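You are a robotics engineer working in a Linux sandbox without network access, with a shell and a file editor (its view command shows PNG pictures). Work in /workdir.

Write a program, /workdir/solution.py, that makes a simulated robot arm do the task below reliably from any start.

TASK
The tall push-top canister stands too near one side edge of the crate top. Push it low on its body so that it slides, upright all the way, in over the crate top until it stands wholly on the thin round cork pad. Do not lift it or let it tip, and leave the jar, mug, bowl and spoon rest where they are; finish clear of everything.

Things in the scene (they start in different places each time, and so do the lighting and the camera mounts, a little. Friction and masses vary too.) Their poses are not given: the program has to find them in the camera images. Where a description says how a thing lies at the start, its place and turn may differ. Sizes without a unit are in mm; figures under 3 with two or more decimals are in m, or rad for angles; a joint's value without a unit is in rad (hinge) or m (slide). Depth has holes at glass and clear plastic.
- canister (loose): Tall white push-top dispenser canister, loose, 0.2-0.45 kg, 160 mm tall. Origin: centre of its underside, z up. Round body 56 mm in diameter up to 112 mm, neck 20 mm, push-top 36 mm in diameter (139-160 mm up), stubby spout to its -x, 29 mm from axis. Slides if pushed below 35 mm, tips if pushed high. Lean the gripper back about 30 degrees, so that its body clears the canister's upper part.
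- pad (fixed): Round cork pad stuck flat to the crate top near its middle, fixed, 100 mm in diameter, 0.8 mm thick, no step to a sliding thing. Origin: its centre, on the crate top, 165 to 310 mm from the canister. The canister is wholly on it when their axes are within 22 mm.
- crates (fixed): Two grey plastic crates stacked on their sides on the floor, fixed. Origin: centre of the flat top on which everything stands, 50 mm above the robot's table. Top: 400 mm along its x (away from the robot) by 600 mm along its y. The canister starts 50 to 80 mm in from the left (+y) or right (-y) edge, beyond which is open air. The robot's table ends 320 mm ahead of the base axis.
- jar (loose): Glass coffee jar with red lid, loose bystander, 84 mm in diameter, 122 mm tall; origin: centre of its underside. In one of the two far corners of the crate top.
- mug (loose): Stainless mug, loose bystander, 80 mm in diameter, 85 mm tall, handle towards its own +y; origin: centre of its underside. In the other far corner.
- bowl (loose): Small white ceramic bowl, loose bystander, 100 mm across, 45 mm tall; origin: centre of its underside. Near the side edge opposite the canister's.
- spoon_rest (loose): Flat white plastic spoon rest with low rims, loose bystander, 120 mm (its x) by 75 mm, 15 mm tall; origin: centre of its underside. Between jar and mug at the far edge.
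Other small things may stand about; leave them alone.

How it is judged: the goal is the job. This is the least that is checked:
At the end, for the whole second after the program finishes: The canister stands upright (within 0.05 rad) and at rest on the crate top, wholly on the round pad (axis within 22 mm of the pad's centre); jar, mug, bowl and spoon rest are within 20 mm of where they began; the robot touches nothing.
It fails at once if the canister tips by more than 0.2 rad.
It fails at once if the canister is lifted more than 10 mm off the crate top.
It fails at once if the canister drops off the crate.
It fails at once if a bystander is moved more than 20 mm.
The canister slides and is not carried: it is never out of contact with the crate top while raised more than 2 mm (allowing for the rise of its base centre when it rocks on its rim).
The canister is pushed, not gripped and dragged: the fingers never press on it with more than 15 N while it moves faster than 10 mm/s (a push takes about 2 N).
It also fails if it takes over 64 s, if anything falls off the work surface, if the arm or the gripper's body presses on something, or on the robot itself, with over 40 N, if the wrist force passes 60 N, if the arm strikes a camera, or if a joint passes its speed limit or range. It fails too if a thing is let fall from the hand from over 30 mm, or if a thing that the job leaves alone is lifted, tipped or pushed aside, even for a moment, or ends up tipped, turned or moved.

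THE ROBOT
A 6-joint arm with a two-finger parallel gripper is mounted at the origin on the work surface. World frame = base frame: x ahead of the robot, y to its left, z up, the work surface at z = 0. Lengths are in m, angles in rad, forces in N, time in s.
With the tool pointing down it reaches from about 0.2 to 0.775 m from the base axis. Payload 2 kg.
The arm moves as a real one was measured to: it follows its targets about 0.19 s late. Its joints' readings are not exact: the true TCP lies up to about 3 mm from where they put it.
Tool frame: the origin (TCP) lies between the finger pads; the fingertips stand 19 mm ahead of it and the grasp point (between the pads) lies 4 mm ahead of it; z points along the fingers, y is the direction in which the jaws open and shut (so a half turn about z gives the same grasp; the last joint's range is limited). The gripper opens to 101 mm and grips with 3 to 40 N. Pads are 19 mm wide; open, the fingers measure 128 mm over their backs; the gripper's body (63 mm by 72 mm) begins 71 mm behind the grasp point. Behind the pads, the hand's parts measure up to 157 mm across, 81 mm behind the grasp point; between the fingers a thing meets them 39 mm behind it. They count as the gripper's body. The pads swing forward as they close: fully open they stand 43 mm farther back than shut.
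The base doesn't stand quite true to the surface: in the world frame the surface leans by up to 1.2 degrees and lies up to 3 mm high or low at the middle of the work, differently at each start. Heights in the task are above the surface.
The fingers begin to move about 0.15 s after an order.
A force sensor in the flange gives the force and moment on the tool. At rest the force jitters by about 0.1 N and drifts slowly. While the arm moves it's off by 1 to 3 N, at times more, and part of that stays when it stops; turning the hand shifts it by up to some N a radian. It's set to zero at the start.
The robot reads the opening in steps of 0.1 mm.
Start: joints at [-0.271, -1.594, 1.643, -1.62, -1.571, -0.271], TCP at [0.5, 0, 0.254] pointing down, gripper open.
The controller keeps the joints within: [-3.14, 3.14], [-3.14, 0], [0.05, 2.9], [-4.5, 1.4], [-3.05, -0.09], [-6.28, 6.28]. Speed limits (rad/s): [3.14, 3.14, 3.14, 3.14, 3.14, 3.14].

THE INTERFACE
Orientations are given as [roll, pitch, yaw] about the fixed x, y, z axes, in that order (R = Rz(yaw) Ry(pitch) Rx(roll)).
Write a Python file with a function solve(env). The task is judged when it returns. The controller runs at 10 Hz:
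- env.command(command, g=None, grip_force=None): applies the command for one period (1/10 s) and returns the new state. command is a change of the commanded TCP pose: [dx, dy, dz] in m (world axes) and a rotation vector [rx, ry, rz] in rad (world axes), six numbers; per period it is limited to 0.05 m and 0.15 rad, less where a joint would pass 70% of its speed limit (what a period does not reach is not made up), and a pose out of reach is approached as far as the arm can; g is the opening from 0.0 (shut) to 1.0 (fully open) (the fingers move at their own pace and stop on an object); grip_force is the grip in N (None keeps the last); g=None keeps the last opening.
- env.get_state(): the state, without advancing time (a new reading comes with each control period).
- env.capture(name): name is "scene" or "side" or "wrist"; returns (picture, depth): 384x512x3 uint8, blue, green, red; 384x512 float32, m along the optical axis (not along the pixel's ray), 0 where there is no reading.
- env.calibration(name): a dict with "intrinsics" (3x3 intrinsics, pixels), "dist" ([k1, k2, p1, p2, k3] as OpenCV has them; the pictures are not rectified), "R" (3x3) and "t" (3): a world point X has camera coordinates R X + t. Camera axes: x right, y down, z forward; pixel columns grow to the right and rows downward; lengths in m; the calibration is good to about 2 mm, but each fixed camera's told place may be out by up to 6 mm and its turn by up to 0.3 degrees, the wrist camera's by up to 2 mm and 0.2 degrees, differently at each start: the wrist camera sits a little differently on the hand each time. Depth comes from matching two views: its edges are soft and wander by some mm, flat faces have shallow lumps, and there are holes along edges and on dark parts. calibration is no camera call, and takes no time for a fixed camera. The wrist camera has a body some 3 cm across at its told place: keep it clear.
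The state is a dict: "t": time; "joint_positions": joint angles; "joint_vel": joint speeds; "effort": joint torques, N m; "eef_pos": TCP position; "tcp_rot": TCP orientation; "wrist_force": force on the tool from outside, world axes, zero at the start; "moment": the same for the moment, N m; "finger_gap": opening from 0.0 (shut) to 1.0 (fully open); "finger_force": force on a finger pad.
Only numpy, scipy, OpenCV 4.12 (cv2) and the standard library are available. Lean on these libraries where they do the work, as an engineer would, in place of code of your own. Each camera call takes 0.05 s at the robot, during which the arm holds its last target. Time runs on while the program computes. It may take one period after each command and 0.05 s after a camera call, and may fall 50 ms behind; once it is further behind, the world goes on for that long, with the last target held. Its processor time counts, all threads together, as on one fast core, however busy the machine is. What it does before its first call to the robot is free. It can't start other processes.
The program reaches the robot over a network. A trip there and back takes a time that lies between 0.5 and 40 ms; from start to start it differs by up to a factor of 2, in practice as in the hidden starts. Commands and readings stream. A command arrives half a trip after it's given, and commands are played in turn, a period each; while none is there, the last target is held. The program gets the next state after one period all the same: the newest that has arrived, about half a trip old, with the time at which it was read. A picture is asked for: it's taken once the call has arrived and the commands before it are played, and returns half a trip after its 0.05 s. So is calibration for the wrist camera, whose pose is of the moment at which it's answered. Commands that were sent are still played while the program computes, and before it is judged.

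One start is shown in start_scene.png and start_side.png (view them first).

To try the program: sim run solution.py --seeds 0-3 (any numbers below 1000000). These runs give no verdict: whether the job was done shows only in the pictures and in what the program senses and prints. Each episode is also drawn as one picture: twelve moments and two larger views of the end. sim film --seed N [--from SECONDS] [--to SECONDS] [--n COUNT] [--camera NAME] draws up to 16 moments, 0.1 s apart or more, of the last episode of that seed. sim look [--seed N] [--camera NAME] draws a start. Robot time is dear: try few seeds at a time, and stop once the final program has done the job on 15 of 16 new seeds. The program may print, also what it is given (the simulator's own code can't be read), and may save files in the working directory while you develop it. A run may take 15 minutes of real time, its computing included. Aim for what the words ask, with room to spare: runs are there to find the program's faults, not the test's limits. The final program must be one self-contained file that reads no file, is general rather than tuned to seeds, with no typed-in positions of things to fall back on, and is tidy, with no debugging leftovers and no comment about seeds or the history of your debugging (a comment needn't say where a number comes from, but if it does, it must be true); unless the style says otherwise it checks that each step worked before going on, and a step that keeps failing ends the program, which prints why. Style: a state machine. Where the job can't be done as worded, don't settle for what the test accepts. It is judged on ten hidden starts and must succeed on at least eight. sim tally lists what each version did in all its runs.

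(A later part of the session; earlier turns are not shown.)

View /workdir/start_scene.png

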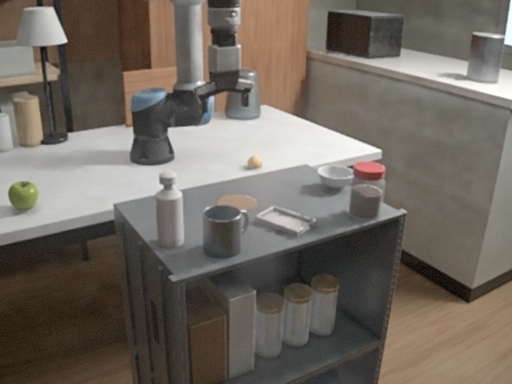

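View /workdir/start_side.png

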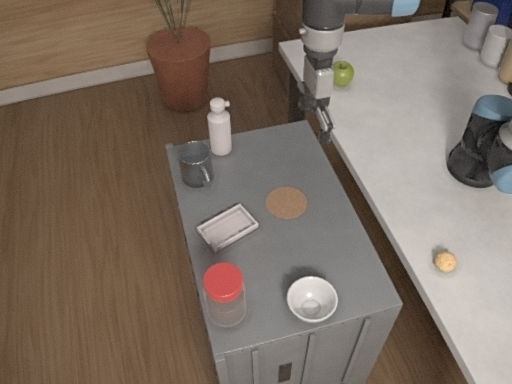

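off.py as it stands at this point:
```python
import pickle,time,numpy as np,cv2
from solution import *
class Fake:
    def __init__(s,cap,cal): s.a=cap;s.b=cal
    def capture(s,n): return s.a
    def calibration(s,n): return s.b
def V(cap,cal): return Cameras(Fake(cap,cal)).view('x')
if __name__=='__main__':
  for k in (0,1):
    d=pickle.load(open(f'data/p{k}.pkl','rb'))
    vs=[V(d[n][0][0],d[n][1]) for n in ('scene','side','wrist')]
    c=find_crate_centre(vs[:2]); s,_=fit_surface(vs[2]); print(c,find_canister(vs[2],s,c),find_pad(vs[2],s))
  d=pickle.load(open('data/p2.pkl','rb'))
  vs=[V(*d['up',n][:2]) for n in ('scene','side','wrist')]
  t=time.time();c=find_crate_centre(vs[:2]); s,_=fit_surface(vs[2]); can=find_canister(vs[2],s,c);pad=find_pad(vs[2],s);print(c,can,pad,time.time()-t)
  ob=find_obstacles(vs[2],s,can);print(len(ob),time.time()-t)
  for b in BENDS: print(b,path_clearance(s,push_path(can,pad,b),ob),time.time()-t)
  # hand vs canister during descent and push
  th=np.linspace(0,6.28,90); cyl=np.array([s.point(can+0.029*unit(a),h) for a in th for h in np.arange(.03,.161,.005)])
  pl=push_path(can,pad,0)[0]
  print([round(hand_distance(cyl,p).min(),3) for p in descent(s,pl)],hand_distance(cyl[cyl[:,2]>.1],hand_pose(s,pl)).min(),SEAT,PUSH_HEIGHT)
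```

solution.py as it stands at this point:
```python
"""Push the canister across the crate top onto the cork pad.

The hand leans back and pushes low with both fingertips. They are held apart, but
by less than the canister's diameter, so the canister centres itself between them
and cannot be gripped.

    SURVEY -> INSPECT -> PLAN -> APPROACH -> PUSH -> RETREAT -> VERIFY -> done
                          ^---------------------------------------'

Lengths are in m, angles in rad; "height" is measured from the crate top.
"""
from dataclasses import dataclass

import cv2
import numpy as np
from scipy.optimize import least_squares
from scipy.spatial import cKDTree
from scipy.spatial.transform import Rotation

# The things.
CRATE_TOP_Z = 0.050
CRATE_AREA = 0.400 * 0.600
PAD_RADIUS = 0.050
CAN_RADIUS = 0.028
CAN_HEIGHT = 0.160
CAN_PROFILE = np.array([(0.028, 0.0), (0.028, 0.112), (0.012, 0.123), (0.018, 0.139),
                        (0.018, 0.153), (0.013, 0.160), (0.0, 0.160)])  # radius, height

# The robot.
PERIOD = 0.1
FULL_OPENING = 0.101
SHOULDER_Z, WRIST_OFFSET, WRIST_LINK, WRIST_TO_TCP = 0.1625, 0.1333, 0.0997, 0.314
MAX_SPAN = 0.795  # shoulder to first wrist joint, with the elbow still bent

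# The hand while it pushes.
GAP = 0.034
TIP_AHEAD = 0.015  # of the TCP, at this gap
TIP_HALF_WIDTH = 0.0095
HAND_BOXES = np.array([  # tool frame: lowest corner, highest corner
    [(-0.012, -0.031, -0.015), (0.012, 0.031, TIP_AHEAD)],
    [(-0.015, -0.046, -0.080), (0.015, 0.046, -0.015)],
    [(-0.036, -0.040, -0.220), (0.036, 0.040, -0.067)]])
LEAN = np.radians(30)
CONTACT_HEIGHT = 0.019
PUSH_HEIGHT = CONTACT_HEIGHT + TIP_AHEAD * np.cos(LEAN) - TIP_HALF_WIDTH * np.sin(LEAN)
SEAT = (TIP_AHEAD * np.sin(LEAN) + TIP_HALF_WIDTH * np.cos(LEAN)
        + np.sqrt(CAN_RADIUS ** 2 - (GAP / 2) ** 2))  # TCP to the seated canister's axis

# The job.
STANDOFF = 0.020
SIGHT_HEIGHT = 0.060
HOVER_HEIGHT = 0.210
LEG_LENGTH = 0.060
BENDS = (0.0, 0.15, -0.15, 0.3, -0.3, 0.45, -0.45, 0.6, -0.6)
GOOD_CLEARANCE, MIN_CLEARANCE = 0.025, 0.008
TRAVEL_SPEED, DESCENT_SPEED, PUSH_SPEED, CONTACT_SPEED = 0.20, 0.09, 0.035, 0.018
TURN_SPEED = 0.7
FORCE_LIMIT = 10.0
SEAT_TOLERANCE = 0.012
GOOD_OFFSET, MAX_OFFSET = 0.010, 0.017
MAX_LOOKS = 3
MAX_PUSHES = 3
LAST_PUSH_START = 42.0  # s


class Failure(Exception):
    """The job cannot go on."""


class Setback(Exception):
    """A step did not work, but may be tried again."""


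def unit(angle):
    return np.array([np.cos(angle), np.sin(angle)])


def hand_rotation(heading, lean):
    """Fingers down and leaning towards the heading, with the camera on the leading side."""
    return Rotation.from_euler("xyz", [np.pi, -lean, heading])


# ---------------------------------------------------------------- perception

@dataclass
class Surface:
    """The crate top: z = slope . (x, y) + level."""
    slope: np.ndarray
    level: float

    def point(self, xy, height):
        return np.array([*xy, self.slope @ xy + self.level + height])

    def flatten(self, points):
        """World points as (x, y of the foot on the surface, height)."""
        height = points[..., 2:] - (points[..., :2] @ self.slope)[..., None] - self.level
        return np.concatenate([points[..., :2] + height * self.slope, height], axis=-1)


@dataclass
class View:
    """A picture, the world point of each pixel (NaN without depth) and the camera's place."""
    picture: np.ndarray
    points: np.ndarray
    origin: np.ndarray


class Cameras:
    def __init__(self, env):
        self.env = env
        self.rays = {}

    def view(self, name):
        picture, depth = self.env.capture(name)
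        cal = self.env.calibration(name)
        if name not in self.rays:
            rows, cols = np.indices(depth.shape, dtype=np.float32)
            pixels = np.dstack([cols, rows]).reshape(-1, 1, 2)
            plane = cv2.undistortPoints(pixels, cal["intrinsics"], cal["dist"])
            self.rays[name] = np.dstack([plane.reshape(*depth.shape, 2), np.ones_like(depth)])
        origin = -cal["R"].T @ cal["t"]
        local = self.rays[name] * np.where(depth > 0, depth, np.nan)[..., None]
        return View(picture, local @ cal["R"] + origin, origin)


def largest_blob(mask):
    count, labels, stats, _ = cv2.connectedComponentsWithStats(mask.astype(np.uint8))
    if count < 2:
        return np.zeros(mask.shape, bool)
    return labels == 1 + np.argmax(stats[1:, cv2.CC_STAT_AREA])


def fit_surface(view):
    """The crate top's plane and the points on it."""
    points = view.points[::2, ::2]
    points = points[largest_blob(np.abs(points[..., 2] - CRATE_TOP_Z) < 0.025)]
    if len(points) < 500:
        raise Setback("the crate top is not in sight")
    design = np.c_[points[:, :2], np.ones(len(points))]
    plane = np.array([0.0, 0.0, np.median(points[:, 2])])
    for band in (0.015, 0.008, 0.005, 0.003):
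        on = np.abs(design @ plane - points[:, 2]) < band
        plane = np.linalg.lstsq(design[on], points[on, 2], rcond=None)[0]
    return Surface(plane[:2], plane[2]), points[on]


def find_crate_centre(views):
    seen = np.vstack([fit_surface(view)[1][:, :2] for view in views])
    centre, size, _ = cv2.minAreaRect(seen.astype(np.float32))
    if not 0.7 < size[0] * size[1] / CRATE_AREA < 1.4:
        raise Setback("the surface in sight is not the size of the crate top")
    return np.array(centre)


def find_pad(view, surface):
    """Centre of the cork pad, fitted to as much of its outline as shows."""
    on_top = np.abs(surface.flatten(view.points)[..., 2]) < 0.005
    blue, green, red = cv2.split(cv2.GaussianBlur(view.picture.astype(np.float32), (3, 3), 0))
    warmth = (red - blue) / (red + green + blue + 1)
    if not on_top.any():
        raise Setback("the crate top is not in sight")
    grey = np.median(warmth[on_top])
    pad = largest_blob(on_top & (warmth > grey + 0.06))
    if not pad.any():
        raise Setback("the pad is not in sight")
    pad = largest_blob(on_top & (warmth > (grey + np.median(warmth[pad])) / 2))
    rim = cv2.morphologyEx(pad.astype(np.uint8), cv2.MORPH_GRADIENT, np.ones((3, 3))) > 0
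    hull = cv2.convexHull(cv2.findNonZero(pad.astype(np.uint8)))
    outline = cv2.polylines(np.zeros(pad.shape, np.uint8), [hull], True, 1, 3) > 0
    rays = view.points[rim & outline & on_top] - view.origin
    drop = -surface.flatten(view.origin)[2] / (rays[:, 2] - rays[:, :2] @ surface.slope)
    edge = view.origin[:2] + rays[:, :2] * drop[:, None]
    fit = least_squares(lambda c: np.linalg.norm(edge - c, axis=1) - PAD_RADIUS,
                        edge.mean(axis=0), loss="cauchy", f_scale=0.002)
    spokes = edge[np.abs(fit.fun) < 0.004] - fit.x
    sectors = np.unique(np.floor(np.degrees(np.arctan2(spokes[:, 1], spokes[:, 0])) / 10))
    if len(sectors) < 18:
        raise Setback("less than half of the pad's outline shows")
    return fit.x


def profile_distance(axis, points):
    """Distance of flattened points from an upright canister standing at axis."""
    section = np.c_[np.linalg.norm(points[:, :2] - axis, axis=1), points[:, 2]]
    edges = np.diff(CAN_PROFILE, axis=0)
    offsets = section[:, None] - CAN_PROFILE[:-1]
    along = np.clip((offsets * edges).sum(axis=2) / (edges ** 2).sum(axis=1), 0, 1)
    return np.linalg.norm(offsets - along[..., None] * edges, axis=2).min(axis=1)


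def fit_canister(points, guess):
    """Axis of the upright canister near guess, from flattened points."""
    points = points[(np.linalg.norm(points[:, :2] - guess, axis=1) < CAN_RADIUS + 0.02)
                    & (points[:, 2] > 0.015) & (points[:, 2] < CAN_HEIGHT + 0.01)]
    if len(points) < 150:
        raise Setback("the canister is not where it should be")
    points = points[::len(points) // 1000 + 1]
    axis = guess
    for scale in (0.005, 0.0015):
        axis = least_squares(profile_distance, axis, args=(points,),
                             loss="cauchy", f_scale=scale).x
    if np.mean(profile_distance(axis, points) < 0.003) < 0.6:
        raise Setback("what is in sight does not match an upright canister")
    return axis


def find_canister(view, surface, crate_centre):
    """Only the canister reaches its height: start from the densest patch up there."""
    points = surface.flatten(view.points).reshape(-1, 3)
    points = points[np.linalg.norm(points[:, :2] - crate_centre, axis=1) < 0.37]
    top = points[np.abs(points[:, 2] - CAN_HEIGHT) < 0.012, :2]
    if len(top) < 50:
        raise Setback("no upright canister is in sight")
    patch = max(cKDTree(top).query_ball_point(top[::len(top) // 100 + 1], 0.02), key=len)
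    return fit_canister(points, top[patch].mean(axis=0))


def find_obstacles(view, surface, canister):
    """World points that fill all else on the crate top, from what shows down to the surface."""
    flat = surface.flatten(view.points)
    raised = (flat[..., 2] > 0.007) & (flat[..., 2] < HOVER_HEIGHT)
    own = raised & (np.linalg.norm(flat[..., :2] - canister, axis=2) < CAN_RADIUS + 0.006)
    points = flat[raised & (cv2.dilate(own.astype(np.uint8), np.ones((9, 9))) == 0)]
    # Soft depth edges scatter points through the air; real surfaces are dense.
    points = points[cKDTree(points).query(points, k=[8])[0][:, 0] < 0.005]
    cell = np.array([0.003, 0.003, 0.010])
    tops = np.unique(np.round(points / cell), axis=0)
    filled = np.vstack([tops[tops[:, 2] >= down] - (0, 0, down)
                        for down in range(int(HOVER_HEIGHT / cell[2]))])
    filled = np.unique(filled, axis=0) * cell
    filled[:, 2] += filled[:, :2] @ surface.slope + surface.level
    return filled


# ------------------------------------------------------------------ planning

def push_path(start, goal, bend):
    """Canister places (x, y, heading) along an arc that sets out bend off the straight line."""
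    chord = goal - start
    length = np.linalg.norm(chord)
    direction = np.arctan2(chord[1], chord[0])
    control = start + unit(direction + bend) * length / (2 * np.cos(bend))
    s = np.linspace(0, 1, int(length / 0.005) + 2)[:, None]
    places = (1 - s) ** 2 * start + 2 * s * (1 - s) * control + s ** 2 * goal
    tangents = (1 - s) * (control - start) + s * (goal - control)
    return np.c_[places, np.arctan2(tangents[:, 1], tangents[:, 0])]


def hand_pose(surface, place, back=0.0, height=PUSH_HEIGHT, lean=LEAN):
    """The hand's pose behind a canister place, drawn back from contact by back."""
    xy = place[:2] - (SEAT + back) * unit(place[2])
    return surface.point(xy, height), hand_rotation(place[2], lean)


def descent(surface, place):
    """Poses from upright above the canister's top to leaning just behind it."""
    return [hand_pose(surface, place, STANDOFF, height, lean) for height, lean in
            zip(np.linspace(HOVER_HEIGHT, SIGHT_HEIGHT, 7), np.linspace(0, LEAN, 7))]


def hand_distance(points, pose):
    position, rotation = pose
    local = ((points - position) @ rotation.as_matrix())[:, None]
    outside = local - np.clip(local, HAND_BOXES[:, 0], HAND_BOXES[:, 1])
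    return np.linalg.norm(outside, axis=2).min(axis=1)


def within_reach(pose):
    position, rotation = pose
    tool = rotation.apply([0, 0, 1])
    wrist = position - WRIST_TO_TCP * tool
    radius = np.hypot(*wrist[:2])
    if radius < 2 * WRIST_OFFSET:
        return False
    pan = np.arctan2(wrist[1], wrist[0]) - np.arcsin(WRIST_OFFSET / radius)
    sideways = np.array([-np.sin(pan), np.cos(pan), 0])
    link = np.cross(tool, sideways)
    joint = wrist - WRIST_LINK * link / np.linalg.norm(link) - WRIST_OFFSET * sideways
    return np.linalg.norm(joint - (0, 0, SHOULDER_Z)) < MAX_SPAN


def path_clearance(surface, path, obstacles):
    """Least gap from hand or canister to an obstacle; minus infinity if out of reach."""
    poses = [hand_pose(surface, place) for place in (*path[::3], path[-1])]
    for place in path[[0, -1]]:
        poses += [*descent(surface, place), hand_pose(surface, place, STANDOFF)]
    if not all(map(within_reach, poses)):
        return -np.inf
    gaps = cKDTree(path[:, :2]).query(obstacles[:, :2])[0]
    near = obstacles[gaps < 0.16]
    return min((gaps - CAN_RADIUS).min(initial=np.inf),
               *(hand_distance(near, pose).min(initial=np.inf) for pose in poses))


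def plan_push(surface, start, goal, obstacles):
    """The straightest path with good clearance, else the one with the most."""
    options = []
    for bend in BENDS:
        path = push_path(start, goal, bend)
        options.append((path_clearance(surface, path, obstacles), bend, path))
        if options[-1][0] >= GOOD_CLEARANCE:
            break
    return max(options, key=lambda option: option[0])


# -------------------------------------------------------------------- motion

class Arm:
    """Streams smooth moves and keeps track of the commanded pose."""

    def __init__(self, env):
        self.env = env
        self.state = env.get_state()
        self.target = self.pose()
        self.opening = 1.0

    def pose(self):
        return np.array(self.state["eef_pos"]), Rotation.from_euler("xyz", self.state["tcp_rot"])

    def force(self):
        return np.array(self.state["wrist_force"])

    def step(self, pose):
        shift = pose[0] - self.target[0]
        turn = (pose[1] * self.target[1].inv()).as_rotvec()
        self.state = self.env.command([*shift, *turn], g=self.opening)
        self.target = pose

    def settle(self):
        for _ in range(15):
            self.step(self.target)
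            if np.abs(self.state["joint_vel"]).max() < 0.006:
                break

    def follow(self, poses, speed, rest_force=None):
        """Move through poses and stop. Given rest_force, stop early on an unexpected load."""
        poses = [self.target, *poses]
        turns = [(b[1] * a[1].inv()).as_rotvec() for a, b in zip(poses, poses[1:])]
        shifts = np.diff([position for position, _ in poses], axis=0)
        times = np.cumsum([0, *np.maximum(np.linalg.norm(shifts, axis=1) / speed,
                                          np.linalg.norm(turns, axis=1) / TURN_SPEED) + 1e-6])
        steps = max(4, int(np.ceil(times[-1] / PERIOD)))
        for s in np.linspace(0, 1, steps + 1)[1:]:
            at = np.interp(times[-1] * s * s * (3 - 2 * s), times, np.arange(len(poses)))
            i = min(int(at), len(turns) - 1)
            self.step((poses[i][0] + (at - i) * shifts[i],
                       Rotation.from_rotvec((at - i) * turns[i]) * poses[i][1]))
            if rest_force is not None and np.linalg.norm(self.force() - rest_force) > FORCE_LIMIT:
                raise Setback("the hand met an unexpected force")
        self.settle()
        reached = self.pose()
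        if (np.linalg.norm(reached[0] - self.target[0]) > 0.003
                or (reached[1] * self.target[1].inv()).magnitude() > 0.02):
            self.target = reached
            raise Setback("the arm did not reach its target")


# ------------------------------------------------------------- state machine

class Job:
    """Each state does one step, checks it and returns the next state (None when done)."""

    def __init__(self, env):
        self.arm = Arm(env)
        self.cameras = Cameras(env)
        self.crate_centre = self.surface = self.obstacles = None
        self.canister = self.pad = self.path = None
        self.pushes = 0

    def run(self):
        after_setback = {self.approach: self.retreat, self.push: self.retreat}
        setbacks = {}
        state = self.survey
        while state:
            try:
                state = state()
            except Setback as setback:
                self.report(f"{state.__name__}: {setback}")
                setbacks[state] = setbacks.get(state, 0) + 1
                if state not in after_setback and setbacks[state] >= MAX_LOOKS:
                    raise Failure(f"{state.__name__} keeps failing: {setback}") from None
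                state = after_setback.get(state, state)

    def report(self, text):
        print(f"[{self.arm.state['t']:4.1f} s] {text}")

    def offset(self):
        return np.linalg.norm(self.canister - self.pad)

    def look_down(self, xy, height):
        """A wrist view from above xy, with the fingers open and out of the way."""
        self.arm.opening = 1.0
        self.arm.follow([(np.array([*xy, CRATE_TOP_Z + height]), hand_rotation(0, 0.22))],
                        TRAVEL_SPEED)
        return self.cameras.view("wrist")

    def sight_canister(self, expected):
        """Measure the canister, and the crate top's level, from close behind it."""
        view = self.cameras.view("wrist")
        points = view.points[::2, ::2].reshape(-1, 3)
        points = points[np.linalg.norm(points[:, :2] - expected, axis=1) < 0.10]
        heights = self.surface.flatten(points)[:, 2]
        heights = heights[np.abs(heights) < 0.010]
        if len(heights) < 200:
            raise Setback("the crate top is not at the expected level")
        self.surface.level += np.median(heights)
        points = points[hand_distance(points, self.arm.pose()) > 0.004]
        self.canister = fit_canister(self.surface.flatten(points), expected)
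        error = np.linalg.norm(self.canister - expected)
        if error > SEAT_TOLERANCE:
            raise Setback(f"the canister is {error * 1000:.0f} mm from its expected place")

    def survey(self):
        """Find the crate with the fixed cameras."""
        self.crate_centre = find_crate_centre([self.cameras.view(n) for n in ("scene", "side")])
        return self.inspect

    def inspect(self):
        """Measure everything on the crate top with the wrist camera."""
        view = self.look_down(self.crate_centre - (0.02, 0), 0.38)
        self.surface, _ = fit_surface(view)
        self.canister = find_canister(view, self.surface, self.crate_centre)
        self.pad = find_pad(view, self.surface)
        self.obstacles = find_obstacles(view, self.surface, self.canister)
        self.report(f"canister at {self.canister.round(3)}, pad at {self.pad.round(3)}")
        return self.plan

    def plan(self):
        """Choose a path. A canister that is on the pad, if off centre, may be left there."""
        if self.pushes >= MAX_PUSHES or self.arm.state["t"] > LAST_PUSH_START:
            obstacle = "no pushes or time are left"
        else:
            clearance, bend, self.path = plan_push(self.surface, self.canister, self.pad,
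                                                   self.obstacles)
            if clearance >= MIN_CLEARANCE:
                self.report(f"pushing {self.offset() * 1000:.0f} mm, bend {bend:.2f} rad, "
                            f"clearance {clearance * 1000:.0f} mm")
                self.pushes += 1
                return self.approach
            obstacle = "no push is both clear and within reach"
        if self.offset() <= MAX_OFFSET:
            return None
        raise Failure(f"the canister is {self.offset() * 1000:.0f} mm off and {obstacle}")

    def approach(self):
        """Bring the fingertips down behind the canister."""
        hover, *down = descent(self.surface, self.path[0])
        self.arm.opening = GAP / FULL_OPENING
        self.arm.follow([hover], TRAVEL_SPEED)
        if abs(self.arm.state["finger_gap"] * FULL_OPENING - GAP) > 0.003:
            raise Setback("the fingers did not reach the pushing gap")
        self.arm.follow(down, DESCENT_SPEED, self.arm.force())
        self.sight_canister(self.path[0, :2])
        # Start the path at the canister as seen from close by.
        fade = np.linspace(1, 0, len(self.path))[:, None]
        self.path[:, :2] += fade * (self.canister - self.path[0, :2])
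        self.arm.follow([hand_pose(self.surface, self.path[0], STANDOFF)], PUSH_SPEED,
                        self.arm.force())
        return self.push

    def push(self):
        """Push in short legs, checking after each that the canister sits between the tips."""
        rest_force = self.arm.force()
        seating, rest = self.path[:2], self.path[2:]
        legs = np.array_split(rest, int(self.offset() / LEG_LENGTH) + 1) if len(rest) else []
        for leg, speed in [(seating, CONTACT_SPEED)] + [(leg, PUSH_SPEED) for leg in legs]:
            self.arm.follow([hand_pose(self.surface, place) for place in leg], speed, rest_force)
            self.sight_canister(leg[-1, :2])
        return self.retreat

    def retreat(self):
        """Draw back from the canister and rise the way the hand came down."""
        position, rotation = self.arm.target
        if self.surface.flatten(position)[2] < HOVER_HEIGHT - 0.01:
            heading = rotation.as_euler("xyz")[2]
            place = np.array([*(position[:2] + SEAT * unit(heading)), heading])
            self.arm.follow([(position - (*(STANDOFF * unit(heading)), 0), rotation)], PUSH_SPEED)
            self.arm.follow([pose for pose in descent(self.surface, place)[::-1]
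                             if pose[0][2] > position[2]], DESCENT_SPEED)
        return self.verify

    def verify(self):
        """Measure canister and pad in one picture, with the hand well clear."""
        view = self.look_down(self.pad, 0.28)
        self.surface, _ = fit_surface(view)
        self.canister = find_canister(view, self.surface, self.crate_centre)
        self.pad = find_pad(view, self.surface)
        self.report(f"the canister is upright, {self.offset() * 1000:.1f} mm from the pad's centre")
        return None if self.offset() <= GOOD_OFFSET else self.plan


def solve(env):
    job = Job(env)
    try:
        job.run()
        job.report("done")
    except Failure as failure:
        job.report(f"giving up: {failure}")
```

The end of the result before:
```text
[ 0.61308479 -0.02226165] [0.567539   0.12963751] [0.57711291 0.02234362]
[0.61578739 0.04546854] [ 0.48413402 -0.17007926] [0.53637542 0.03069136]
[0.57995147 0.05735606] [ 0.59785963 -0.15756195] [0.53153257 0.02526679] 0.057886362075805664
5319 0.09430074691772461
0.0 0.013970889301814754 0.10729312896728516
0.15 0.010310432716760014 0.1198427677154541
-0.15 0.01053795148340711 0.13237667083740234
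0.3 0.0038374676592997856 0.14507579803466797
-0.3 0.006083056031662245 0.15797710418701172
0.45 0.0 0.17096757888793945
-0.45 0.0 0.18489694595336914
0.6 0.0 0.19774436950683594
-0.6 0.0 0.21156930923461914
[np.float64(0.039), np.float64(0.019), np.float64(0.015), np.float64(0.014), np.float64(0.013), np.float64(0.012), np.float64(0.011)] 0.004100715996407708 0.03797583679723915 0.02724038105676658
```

```bash
cd /workdir; cat >> off.py <<'E'
  im=np.full((900,1400,3),255,'u1')
  px=lambda p:(int((0.35-p[1])*2000),int((0.82-p[0])*2000))
  for p in ob[np.argsort(ob[:,2])]: cv2.circle(im,px(p),3,[int(x) for x in cv2.applyColorMap(np.uint8([[(p[2]-.04)*1500]]),cv2.COLORMAP_TURBO)[0,0]],-1)
  cv2.circle(im,px(can),56,(0,0,0));cv2.circle(im,px(pad),100,(0,0,255))
  cv2.imwrite('h.png',im)
E
python3 off.py >/dev/null
```

View /workdir/h.png

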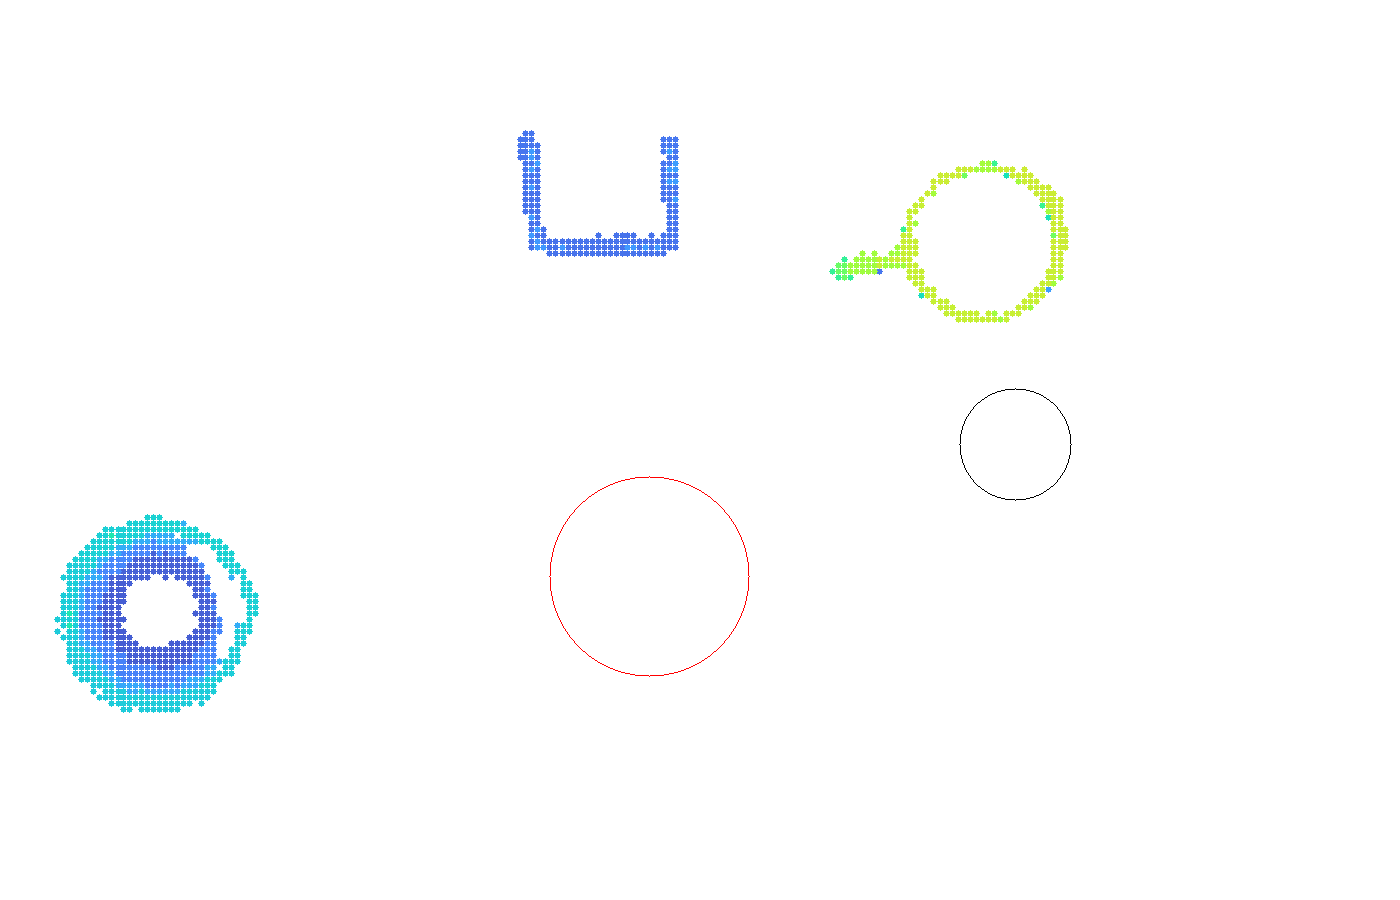

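```bash
cd /workdir; sed -i 's/^GAP = 0.034/GAP = 0.030/; s/^TIP_AHEAD = 0.015/TIP_AHEAD = 0.016/; s/-0.031, -0.015), (0.012, 0.031/-0.029, -0.015), (0.012, 0.029/; s/-0.046, -0.080), (0.015, 0.046/-0.044, -0.080), (0.015, 0.044/' solution.py; cat solution.py wrap.txt > dev.py; sim run dev.py --seeds 1,12
```

```text
seed 1: ran (24.78 s, 0.14 s of it while the program computed)
  peaks (forces smoothed over 0.04 s; joint_speed as a share of its limit): {'wrist_N': 0.81, 'joint_speed': 0.44}
  printed:
    [ 1.7 s] canister at [ 0.485 -0.171], pad at [0.537 0.031]
    [ 1.7 s] pushing 208 mm, bend 0.00 rad, clearance 113 mm
    [ 6.5 s]   sight along -3.0 lat 2.2 dlevel 1.7 F [1.  4.7 1.1]
    [ 9.5 s]   sight along -0.9 lat 1.5 dlevel 0.2 F [1.4 3.8 1.3]
    [11.5 s]   sight along -1.4 lat 2.6 dlevel -0.0 F [1.2 3.8 0.9]
    [13.3 s]   sight along -1.5 lat 2.6 dlevel -0.1 F [1.4 4.1 1. ]
    [15.2 s]   sight along -1.6 lat 2.5 dlevel -0.0 F [0.9 3.8 1. ]
    [17.1 s]   sight along -1.5 lat 2.7 dlevel 0.0 F [1.2 3.9 0.7]
    [23.2 s] the canister is upright, 2.5 mm from the pad's centre
    [23.2 s] done
    dump 4
seed 12: ran (26.34 s, 0.33 s of it while the program computed)
  peaks (forces smoothed over 0.04 s; joint_speed as a share of its limit): {'wrist_N': 1.21, 'joint_speed': 0.39}
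  printed:
    [ 1.7 s] canister at [ 0.598 -0.157], pad at [0.531 0.026]
    [ 1.7 s] pushing 194 mm, bend 0.00 rad, clearance 16 mm
    [ 7.5 s]   sight along -1.3 lat 3.8 dlevel 0.6 F [ 2.  -0.8 -0.3]
    [10.7 s]   sight along -0.9 lat 0.5 dlevel 0.2 F [ 2.9 -2.  -0.5]
    [12.6 s]   sight along -0.9 lat 0.6 dlevel -0.1 F [ 2.3 -1.3 -1.3]
    [14.5 s]   sight along -1.0 lat 0.6 dlevel -0.0 F [ 2.7 -1.5 -0.5]
    [16.1 s]   sight along -1.0 lat 0.5 dlevel -0.0 F [ 2.6 -1.8 -0.7]
    [17.8 s]   sight along -1.0 lat 0.7 dlevel 0.1 F [ 2.2 -1.7 -1. ]
    [24.7 s] the canister is upright, 2.8 mm from the pad's centre
    [24.7 s] done
    dump 3
seed 1 drawn, picture: /workdir/pics/film_5_1.png
seed 12 drawn, picture: /workdir/pics/film_5_12.png
2 run
```

View /workdir/pics/film_5_12.png

```bash
cd /workdir; cat > caps.py <<'E'
import pickle,sys,cv2,numpy as np
rows=[]
for k in sys.argv[1:]:
    caps,log=pickle.load(open(f'data/r{k}.pkl','rb'))
    w=[c for c in caps if c[0]=='wrist']
    rows.append(np.hstack([w[i][1][0] for i in (0,1,-2,-1)]))
cv2.imwrite('v.png',np.vstack(rows))
E
python3 caps.py 3 4
```

View /workdir/v.png

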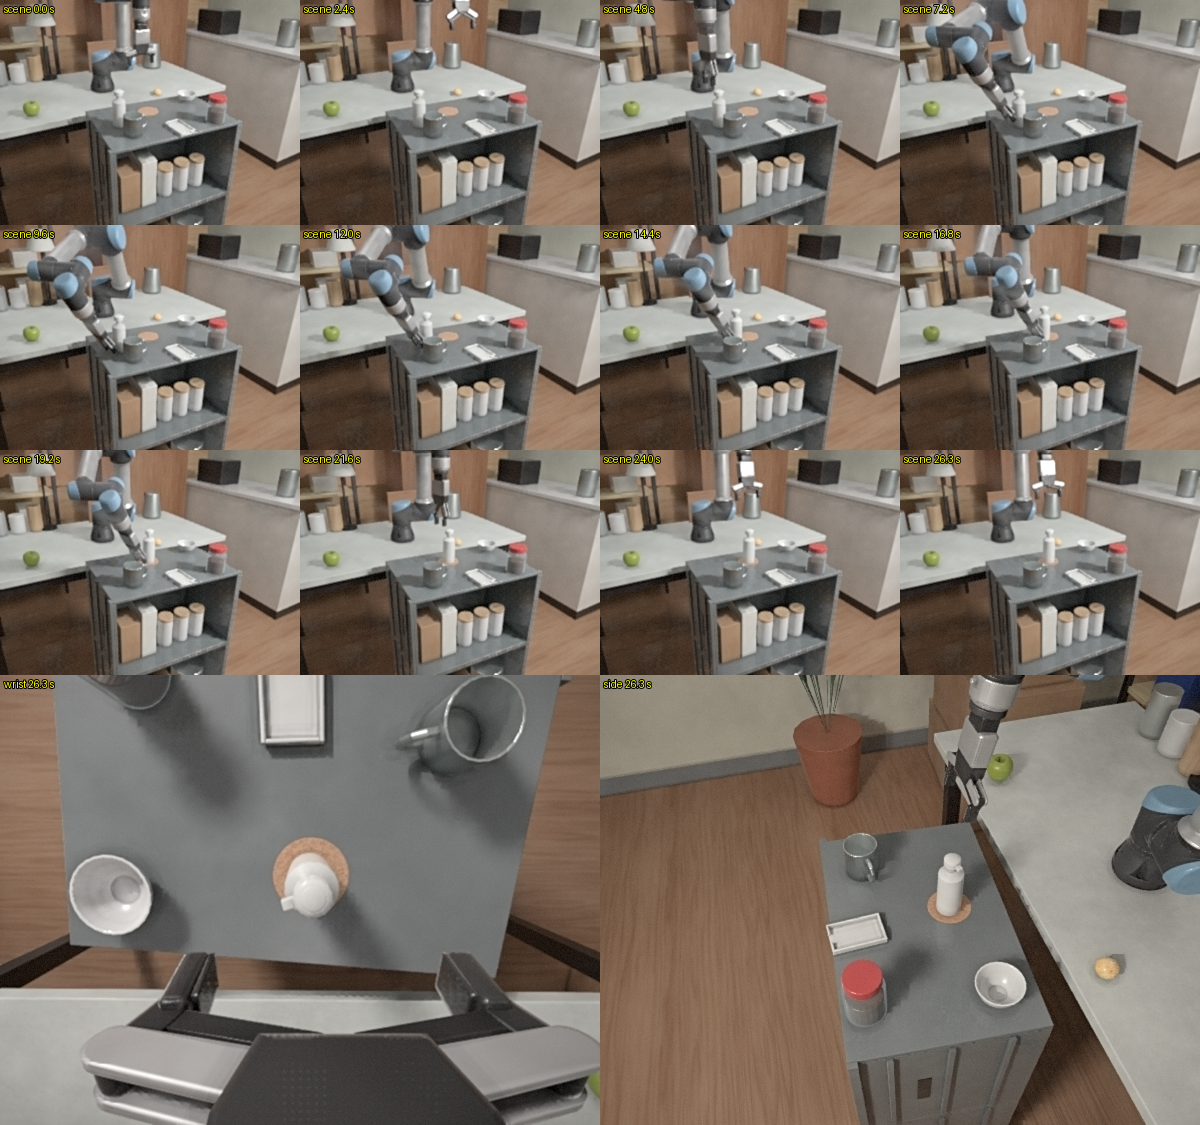

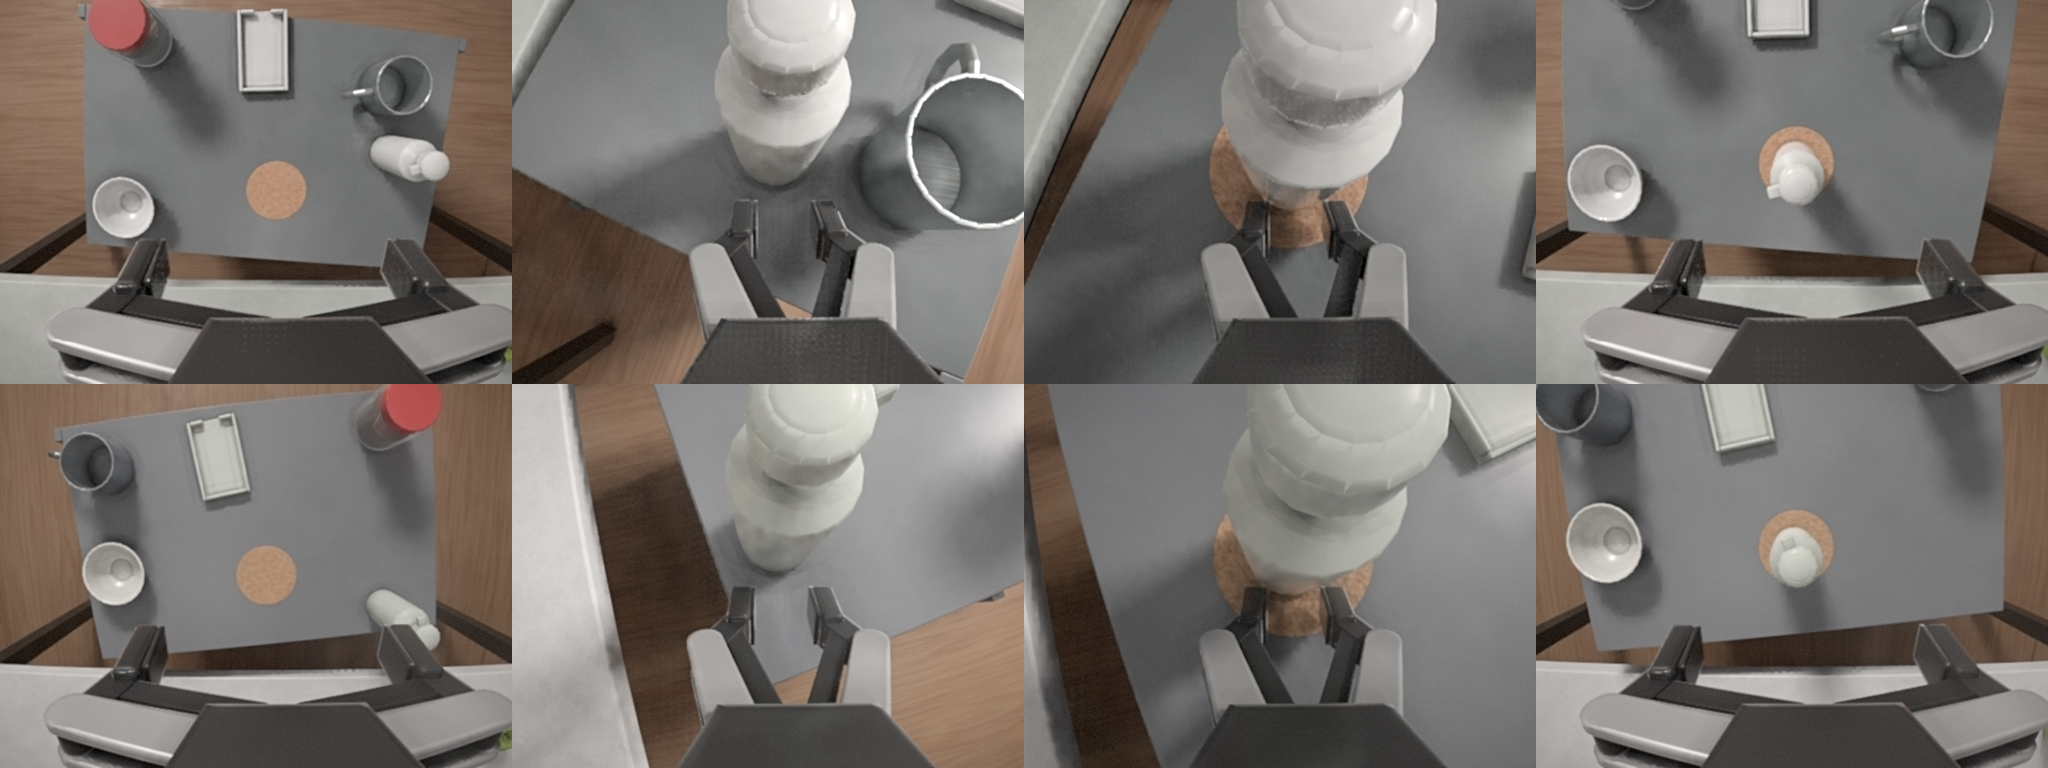

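```bash
cd /workdir; python3 - <<'E'
s=open('solution.py').read()
def rep(a,b):
    global s
    assert s.count(a)==1,a
    s=s.replace(a,b)
rep("CRATE_TOP_Z = 0.050\n","TABLE_END_X = 0.320\nCRATE_TOP_Z = 0.050\n")
rep("""    points = points[largest_blob(np.abs(points[..., 2] - CRATE_TOP_Z) < 0.025)]
""","""    points = points[largest_blob((np.abs(points[..., 2] - CRATE_TOP_Z) < 0.025)
                                 & (points[..., 0] > TABLE_END_X))]
""")
rep("STANDOFF = 0.020\n","""VIEW_HEIGHT, VIEW_LEAN = 0.380, 0.22
VIEW_SHIFTS = np.array([(-0.03, 0.0), (-0.11, 0.0), (-0.06, 0.07), (-0.06, -0.07)])
STANDOFF = 0.020
""")
rep("MAX_LOOKS = 3\n","MAX_SETBACKS = len(VIEW_SHIFTS)\n")
rep("""        self.pushes = 0

    def run(self):
        after_setback = {self.approach: self.retreat, self.push: self.retreat}
        setbacks = {}
        state = self.survey
        while state:
            try:
                state = state()
            except Setback as setback:
                self.report(f"{state.__name__}: {setback}")
                setbacks[state] = setbacks.get(state, 0) + 1
                if state not in after_setback and setbacks[state] >= MAX_LOOKS:
                    raise Failure(f"{state.__name__} keeps failing: {setback}") from None
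                state = after_setback.get(state, state)
""","""        self.overviews = []
        self.pushes = 0
        self.setbacks = 0  # in a row

    def run(self):
        state = self.survey
        while state:
            try:
                state = state()
                self.setbacks = 0
            except Setback as setback:
                self.report(f"{state.__name__}: {setback}")
                self.setbacks += 1
                if self.setbacks >= MAX_SETBACKS:
                    raise Failure(f"{state.__name__} keeps failing: {setback}") from None
                if state in (self.approach, self.push):
                    state = self.retreat
""")
rep('''    def look_down(self, xy, height):
        """A wrist view from above xy, with the fingers open and out of the way."""
        self.arm.opening = 1.0
        self.arm.follow([(np.array([*xy, CRATE_TOP_Z + height]), hand_rotation(0, 0.22))],
                        TRAVEL_SPEED)
        return self.cameras.view("wrist")
''','''    def look_down(self, xy):
        """A wrist view from above xy, fingers open; from a new place after each setback."""
        position = np.array([*(xy + VIEW_SHIFTS[self.setbacks]), CRATE_TOP_Z + VIEW_HEIGHT])
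        self.arm.opening = 1.0
        self.arm.follow([(position, hand_rotation(0, VIEW_LEAN))], TRAVEL_SPEED)
        return self.cameras.view("wrist")

    def measure(self, view):
        self.surface, _ = fit_surface(view)
        self.canister = find_canister(view, self.surface, self.crate_centre)
        self.pad = find_pad(view, self.surface)
''')
rep("""        view = self.look_down(self.crate_centre - (0.02, 0), 0.38)
        self.surface, _ = fit_surface(view)
        self.canister = find_canister(view, self.surface, self.crate_centre)
        self.pad = find_pad(view, self.surface)
        self.obstacles = find_obstacles(view, self.surface, self.canister)
""","""        self.overviews.append(self.look_down(self.crate_centre))
        self.measure(self.overviews[-1])
        self.obstacles = np.vstack([find_obstacles(view, self.surface, self.canister)
                                    for view in self.overviews])
""")
rep("""        view = self.look_down(self.pad, 0.28)
        self.surface, _ = fit_surface(view)
        self.canister = find_canister(view, self.surface, self.crate_centre)
        self.pad = find_pad(view, self.surface)
""","""        self.measure(self.look_down(self.pad))
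""")
s=s.replace('obstacle = "no','reason = "no').replace("off and {obstacle}","off and {reason}")
open('solution.py','w').write(s)
E
cat solution.py wrap.txt > dev.py; cat >> dev.py <<'E'
_pp=plan_push
_n=[0]
def plan_push(surface,start,goal,obs):
    global BENDS
    _n[0]+=1
    if _n[0]==1:
        BENDS=(0.45,-0.45); goal=goal+np.array([0.018,0.015])
    else: BENDS=(0.0, 0.15, -0.15, 0.3, -0.3, 0.45, -0.45, 0.6, -0.6)
    return _pp(surface,start,goal,obs)
E
sim run dev.py --seeds 8,11
```

```text
seed 8: ran (45.07 s, 0.2 s of it while the program computed)
  peaks (forces smoothed over 0.04 s; joint_speed as a share of its limit): {'wrist_N': 1.13, 'joint_speed': 0.36}
  printed:
    [ 1.6 s] inspect: no upright canister is in sight
    [ 2.8 s] canister at [0.456 0.18 ], pad at [0.572 0.035]
    [ 2.8 s] pushing 186 mm, bend 0.45 rad, clearance 33 mm
    [ 7.0 s]   sight along -1.6 lat -0.6 dlevel 0.8 F [-1.9  2.  -2.2]
    [10.2 s]   sight along -1.4 lat 1.3 dlevel -0.1 F [-3.6  2.1 -2. ]
    [12.3 s]   sight along -1.3 lat 1.7 dlevel -0.4 F [-3.8  4.1 -2.7]
    [14.2 s]   sight along -1.3 lat 1.7 dlevel -0.3 F [-3.9  6.  -2.7]
    [16.1 s]   sight along -1.3 lat 1.7 dlevel -0.3 F [-3.5  7.6 -2.6]
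    [18.0 s]   sight along -1.2 lat 1.9 dlevel -0.0 F [-3.5  9.1 -2.5]
    [24.0 s] the canister is upright, 25.9 mm from the pad's centre
    [24.0 s] pushing 26 mm, bend 0.60 rad, clearance 10 mm
    [29.4 s]   sight along 0.5 lat 0.2 dlevel -0.7 F [-0.4 11.9 -2.3]
    [32.8 s]   sight along -1.2 lat 2.6 dlevel -0.0 F [ 0.9 13.  -2.6]
    [34.9 s]   sight along 0.3 lat 6.5 dlevel -0.4 F [ 9.1 12.2 -2.9]
    [43.5 s] the canister is upright, 4.7 mm from the pad's centre
    [43.5 s] done
    dump 6
seed 11: ran (43.94 s, 0.22 s of it while the program computed)
  peaks (forces smoothed over 0.04 s; joint_speed as a share of its limit): {'wrist_N': 2.19, 'joint_speed': 0.4}
  printed:
    [ 1.6 s] canister at [ 0.443 -0.126], pad at [0.521 0.051]
    [ 1.6 s] pushing 194 mm, bend 0.45 rad, clearance 90 mm
    [ 6.8 s]   sight along -1.8 lat 0.5 dlevel -2.3 F [ 2.7 -0.3 -0.7]
    [10.1 s]   sight along -1.7 lat 0.2 dlevel -0.0 F [ 2.4 -2.  -0.5]
    [12.3 s]   sight along -1.8 lat 0.1 dlevel 0.3 F [ 1.6 -3.   0.3]
    [14.4 s]   sight along -1.7 lat 0.1 dlevel 0.3 F [ 0.3 -3.2  0.7]
    [16.5 s]   sight along -1.5 lat 0.0 dlevel 0.3 F [-0.6 -3.3  0.2]
    [18.6 s]   sight along -1.4 lat 0.1 dlevel 0.2 F [-1.8 -2.6  0.1]
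    [23.9 s] the canister is upright, 23.9 mm from the pad's centre
    [23.9 s] pushing 24 mm, bend 0.00 rad, clearance 60 mm
    [30.3 s]   sight along -0.9 lat -0.5 dlevel -2.9 F [ 1.2  6.2 -0.5]
    [33.5 s]   sight along -1.9 lat 1.2 dlevel -0.1 F [ 2.5  7.2 -0.9]
    [34.6 s]   sight along -2.0 lat 1.8 dlevel 0.1 F [ 2.3  7.2 -0.3]
    [42.3 s] the canister is upright, 2.0 mm from the pad's centre
    [42.3 s] done
    dump 5
seed 8 drawn, picture: /workdir/pics/film_7_8.png
seed 11 drawn, picture: /workdir/pics/film_7_11.png
2 run
```

```bash
cd /workdir; python3 - <<'E'
s=open('solution.py').read()
def rep(a,b):
    global s
    assert s.count(a)==1,a
    s=s.replace(a,b)
rep('''speed, rest_force=None):
        """Move through poses and stop. Given rest_force, stop early on an unexpected load."""
''','''speed, guarded=False):
        """Move through poses and stop. A guarded move ends early on an unexpected load."""
        rest_force = self.force()
''')
rep("if rest_force is not None and np","if guarded and np")
rep("DESCENT_SPEED, self.arm.force())","DESCENT_SPEED, guarded=True)")
rep("""PUSH_SPEED,
                        self.arm.force())""","""PUSH_SPEED,
                        guarded=True)""")
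rep("        rest_force = self.arm.force()\n","")
rep("speed, rest_force)","speed, guarded=True)")
open('solution.py','w').write(s)
E
sim film --seed 8 --from 28 --to 38 --n 12 --camera side
```

```text
picture: /workdir/pics/part_0_8.png
```

View /workdir/pics/part_0_8.png

```bash
cd /workdir; python3 - <<'E'
import pickle,cv2,numpy as np
rows=[]
for k in (3,4,5,6):
    caps,log=pickle.load(open(f'data/r{k}.pkl','rb'))
    r=[]
    for n in ('scene','side'):
        c=[c for c in caps if c[0]==n]
        r.append(np.clip(cv2.absdiff(c[0][1][0],c[-1][1][0]).astype(int)*3,0,255).astype('u1'))
    rows.append(np.hstack(r))
cv2.imwrite('v.png',np.vstack([np.hstack(rows[:2]),np.hstack(rows[2:])]))
E
```

View /workdir/v.png

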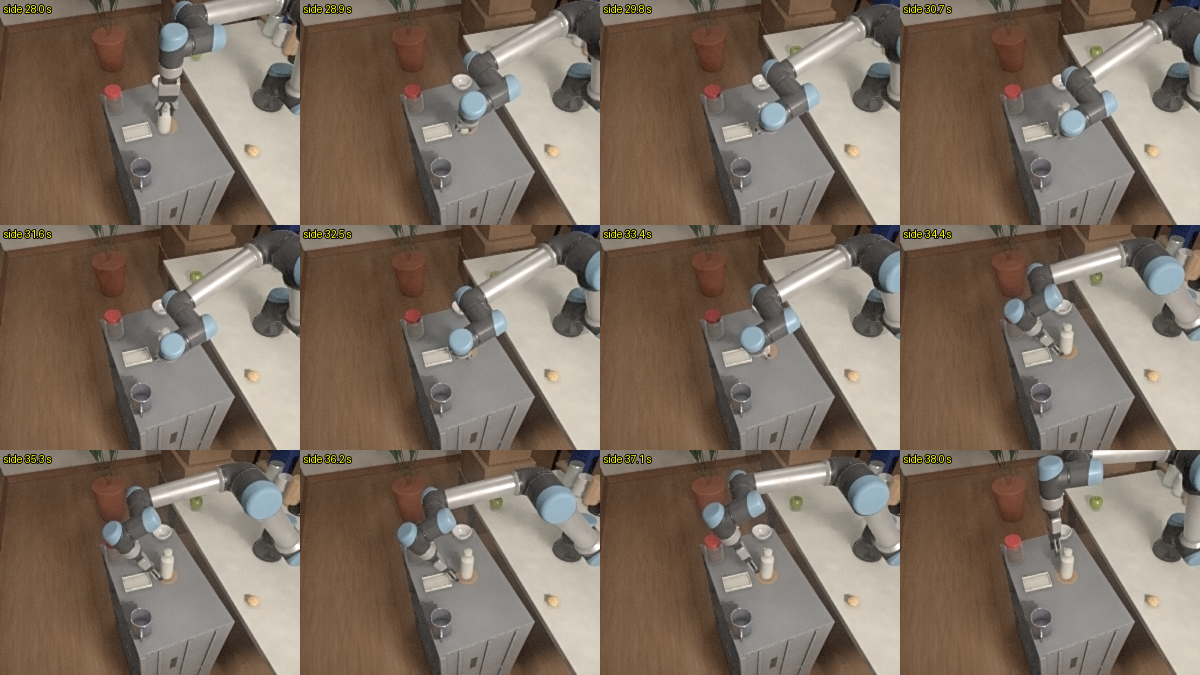

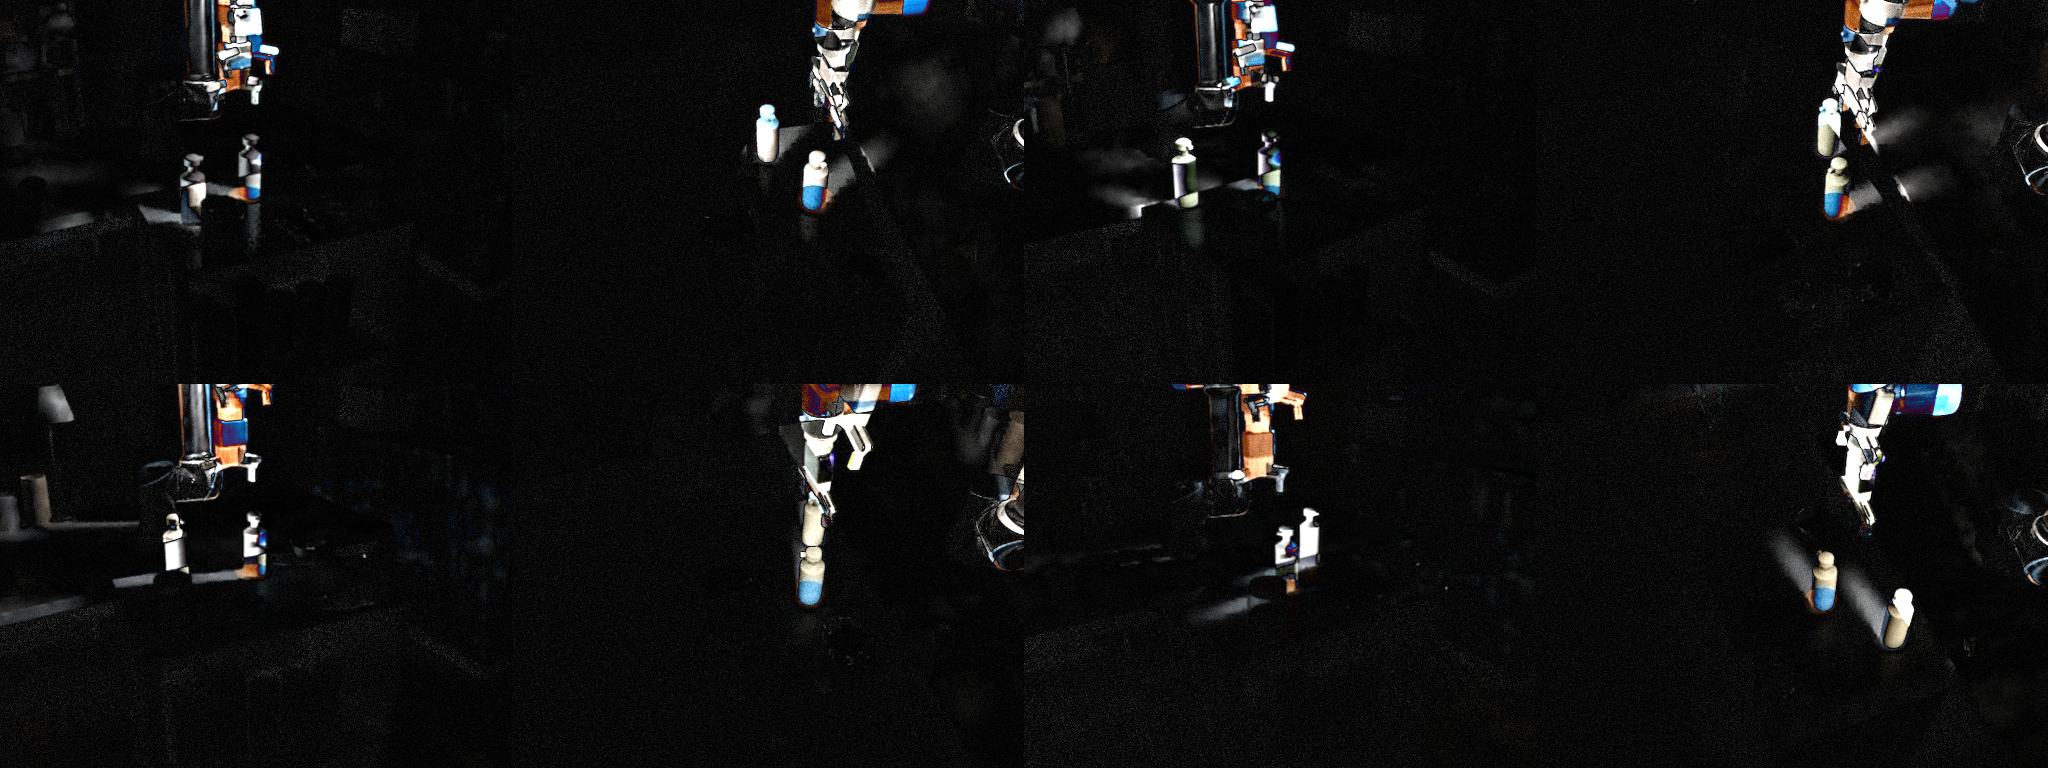

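```bash
cd /workdir; sim run solution.py --seeds 14; sim run solution.py --seeds 100-104
```

```text
seed 14: ran (24.24 s, 0.12 s of it while the program computed)
  peaks (forces smoothed over 0.04 s; joint_speed as a share of its limit): {'wrist_N': 1.12, 'joint_speed': 0.39}
  printed:
    [ 1.7 s] canister at [0.611 0.136], pad at [ 0.564 -0.013]
    [ 1.7 s] pushing 156 mm, bend 0.00 rad, clearance 33 mm
    [22.8 s] the canister is upright, 3.2 mm from the pad's centre
    [22.8 s] done
seed 14 drawn, picture: /workdir/pics/film_8_14.png
1 run
seed 100: ran (25.26 s, 0.21 s of it while the program computed)
  peaks (forces smoothed over 0.04 s; joint_speed as a share of its limit): {'wrist_N': 0.91, 'joint_speed': 0.43}
  printed:
    [ 1.7 s] canister at [ 0.52  -0.201], pad at [0.59  0.023]
    [ 1.7 s] pushing 234 mm, bend 0.00 rad, clearance 42 mm
    [23.8 s] the canister is upright, 0.6 mm from the pad's centre
    [23.8 s] done
seed 101: ran (24.75 s, 0.08 s of it while the program computed)
  peaks (forces smoothed over 0.04 s; joint_speed as a share of its limit): {'wrist_N': 1.15, 'joint_speed': 0.45}
  printed:
    [ 1.6 s] canister at [0.509 0.227], pad at [0.54  0.027]
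    [ 1.6 s] pushing 203 mm, bend 0.00 rad, clearance 98 mm
    [23.3 s] the canister is upright, 1.3 mm from the pad's centre
    [23.3 s] done
seed 102: ran (22.27 s, 0.08 s of it while the program computed)
  peaks (forces smoothed over 0.04 s; joint_speed as a share of its limit): {'wrist_N': 0.77, 'joint_speed': 0.42}
  printed:
    [ 1.6 s] canister at [0.51  0.159], pad at [0.556 0.007]
    [ 1.6 s] pushing 159 mm, bend 0.00 rad, clearance 71 mm
    [20.9 s] the canister is upright, 3.4 mm from the pad's centre
    [20.9 s] done
seed 103: ran (23.59 s, 0.16 s of it while the program computed)
  peaks (forces smoothed over 0.04 s; joint_speed as a share of its limit): {'wrist_N': 0.76, 'joint_speed': 0.4}
  printed:
    [ 1.6 s] canister at [ 0.571 -0.238], pad at [ 0.572 -0.072]
    [ 1.6 s] pushing 166 mm, bend 0.00 rad, clearance 93 mm
    [22.1 s] the canister is upright, 0.9 mm from the pad's centre
    [22.1 s] done
seed 104: ran (28.57 s, 0.14 s of it while the program computed)
  peaks (forces smoothed over 0.04 s; joint_speed as a share of its limit): {'wrist_N': 1.17, 'joint_speed': 0.39}
  printed:
    [ 1.7 s] canister at [ 0.601 -0.231], pad at [0.55  0.051]
    [ 1.7 s] pushing 286 mm, bend 0.00 rad, clearance 76 mm
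    [27.2 s] the canister is upright, 1.3 mm from the pad's centre
    [27.2 s] done
seed 100 drawn, picture: /workdir/pics/film_13_100.png
seed 101 drawn, picture: /workdir/pics/film_13_101.png
seed 102 drawn, picture: /workdir/pics/film_13_102.png
seed 103 drawn, picture: /workdir/pics/film_13_103.png
seed 104 drawn, picture: /workdir/pics/film_13_104.png
5 run
```

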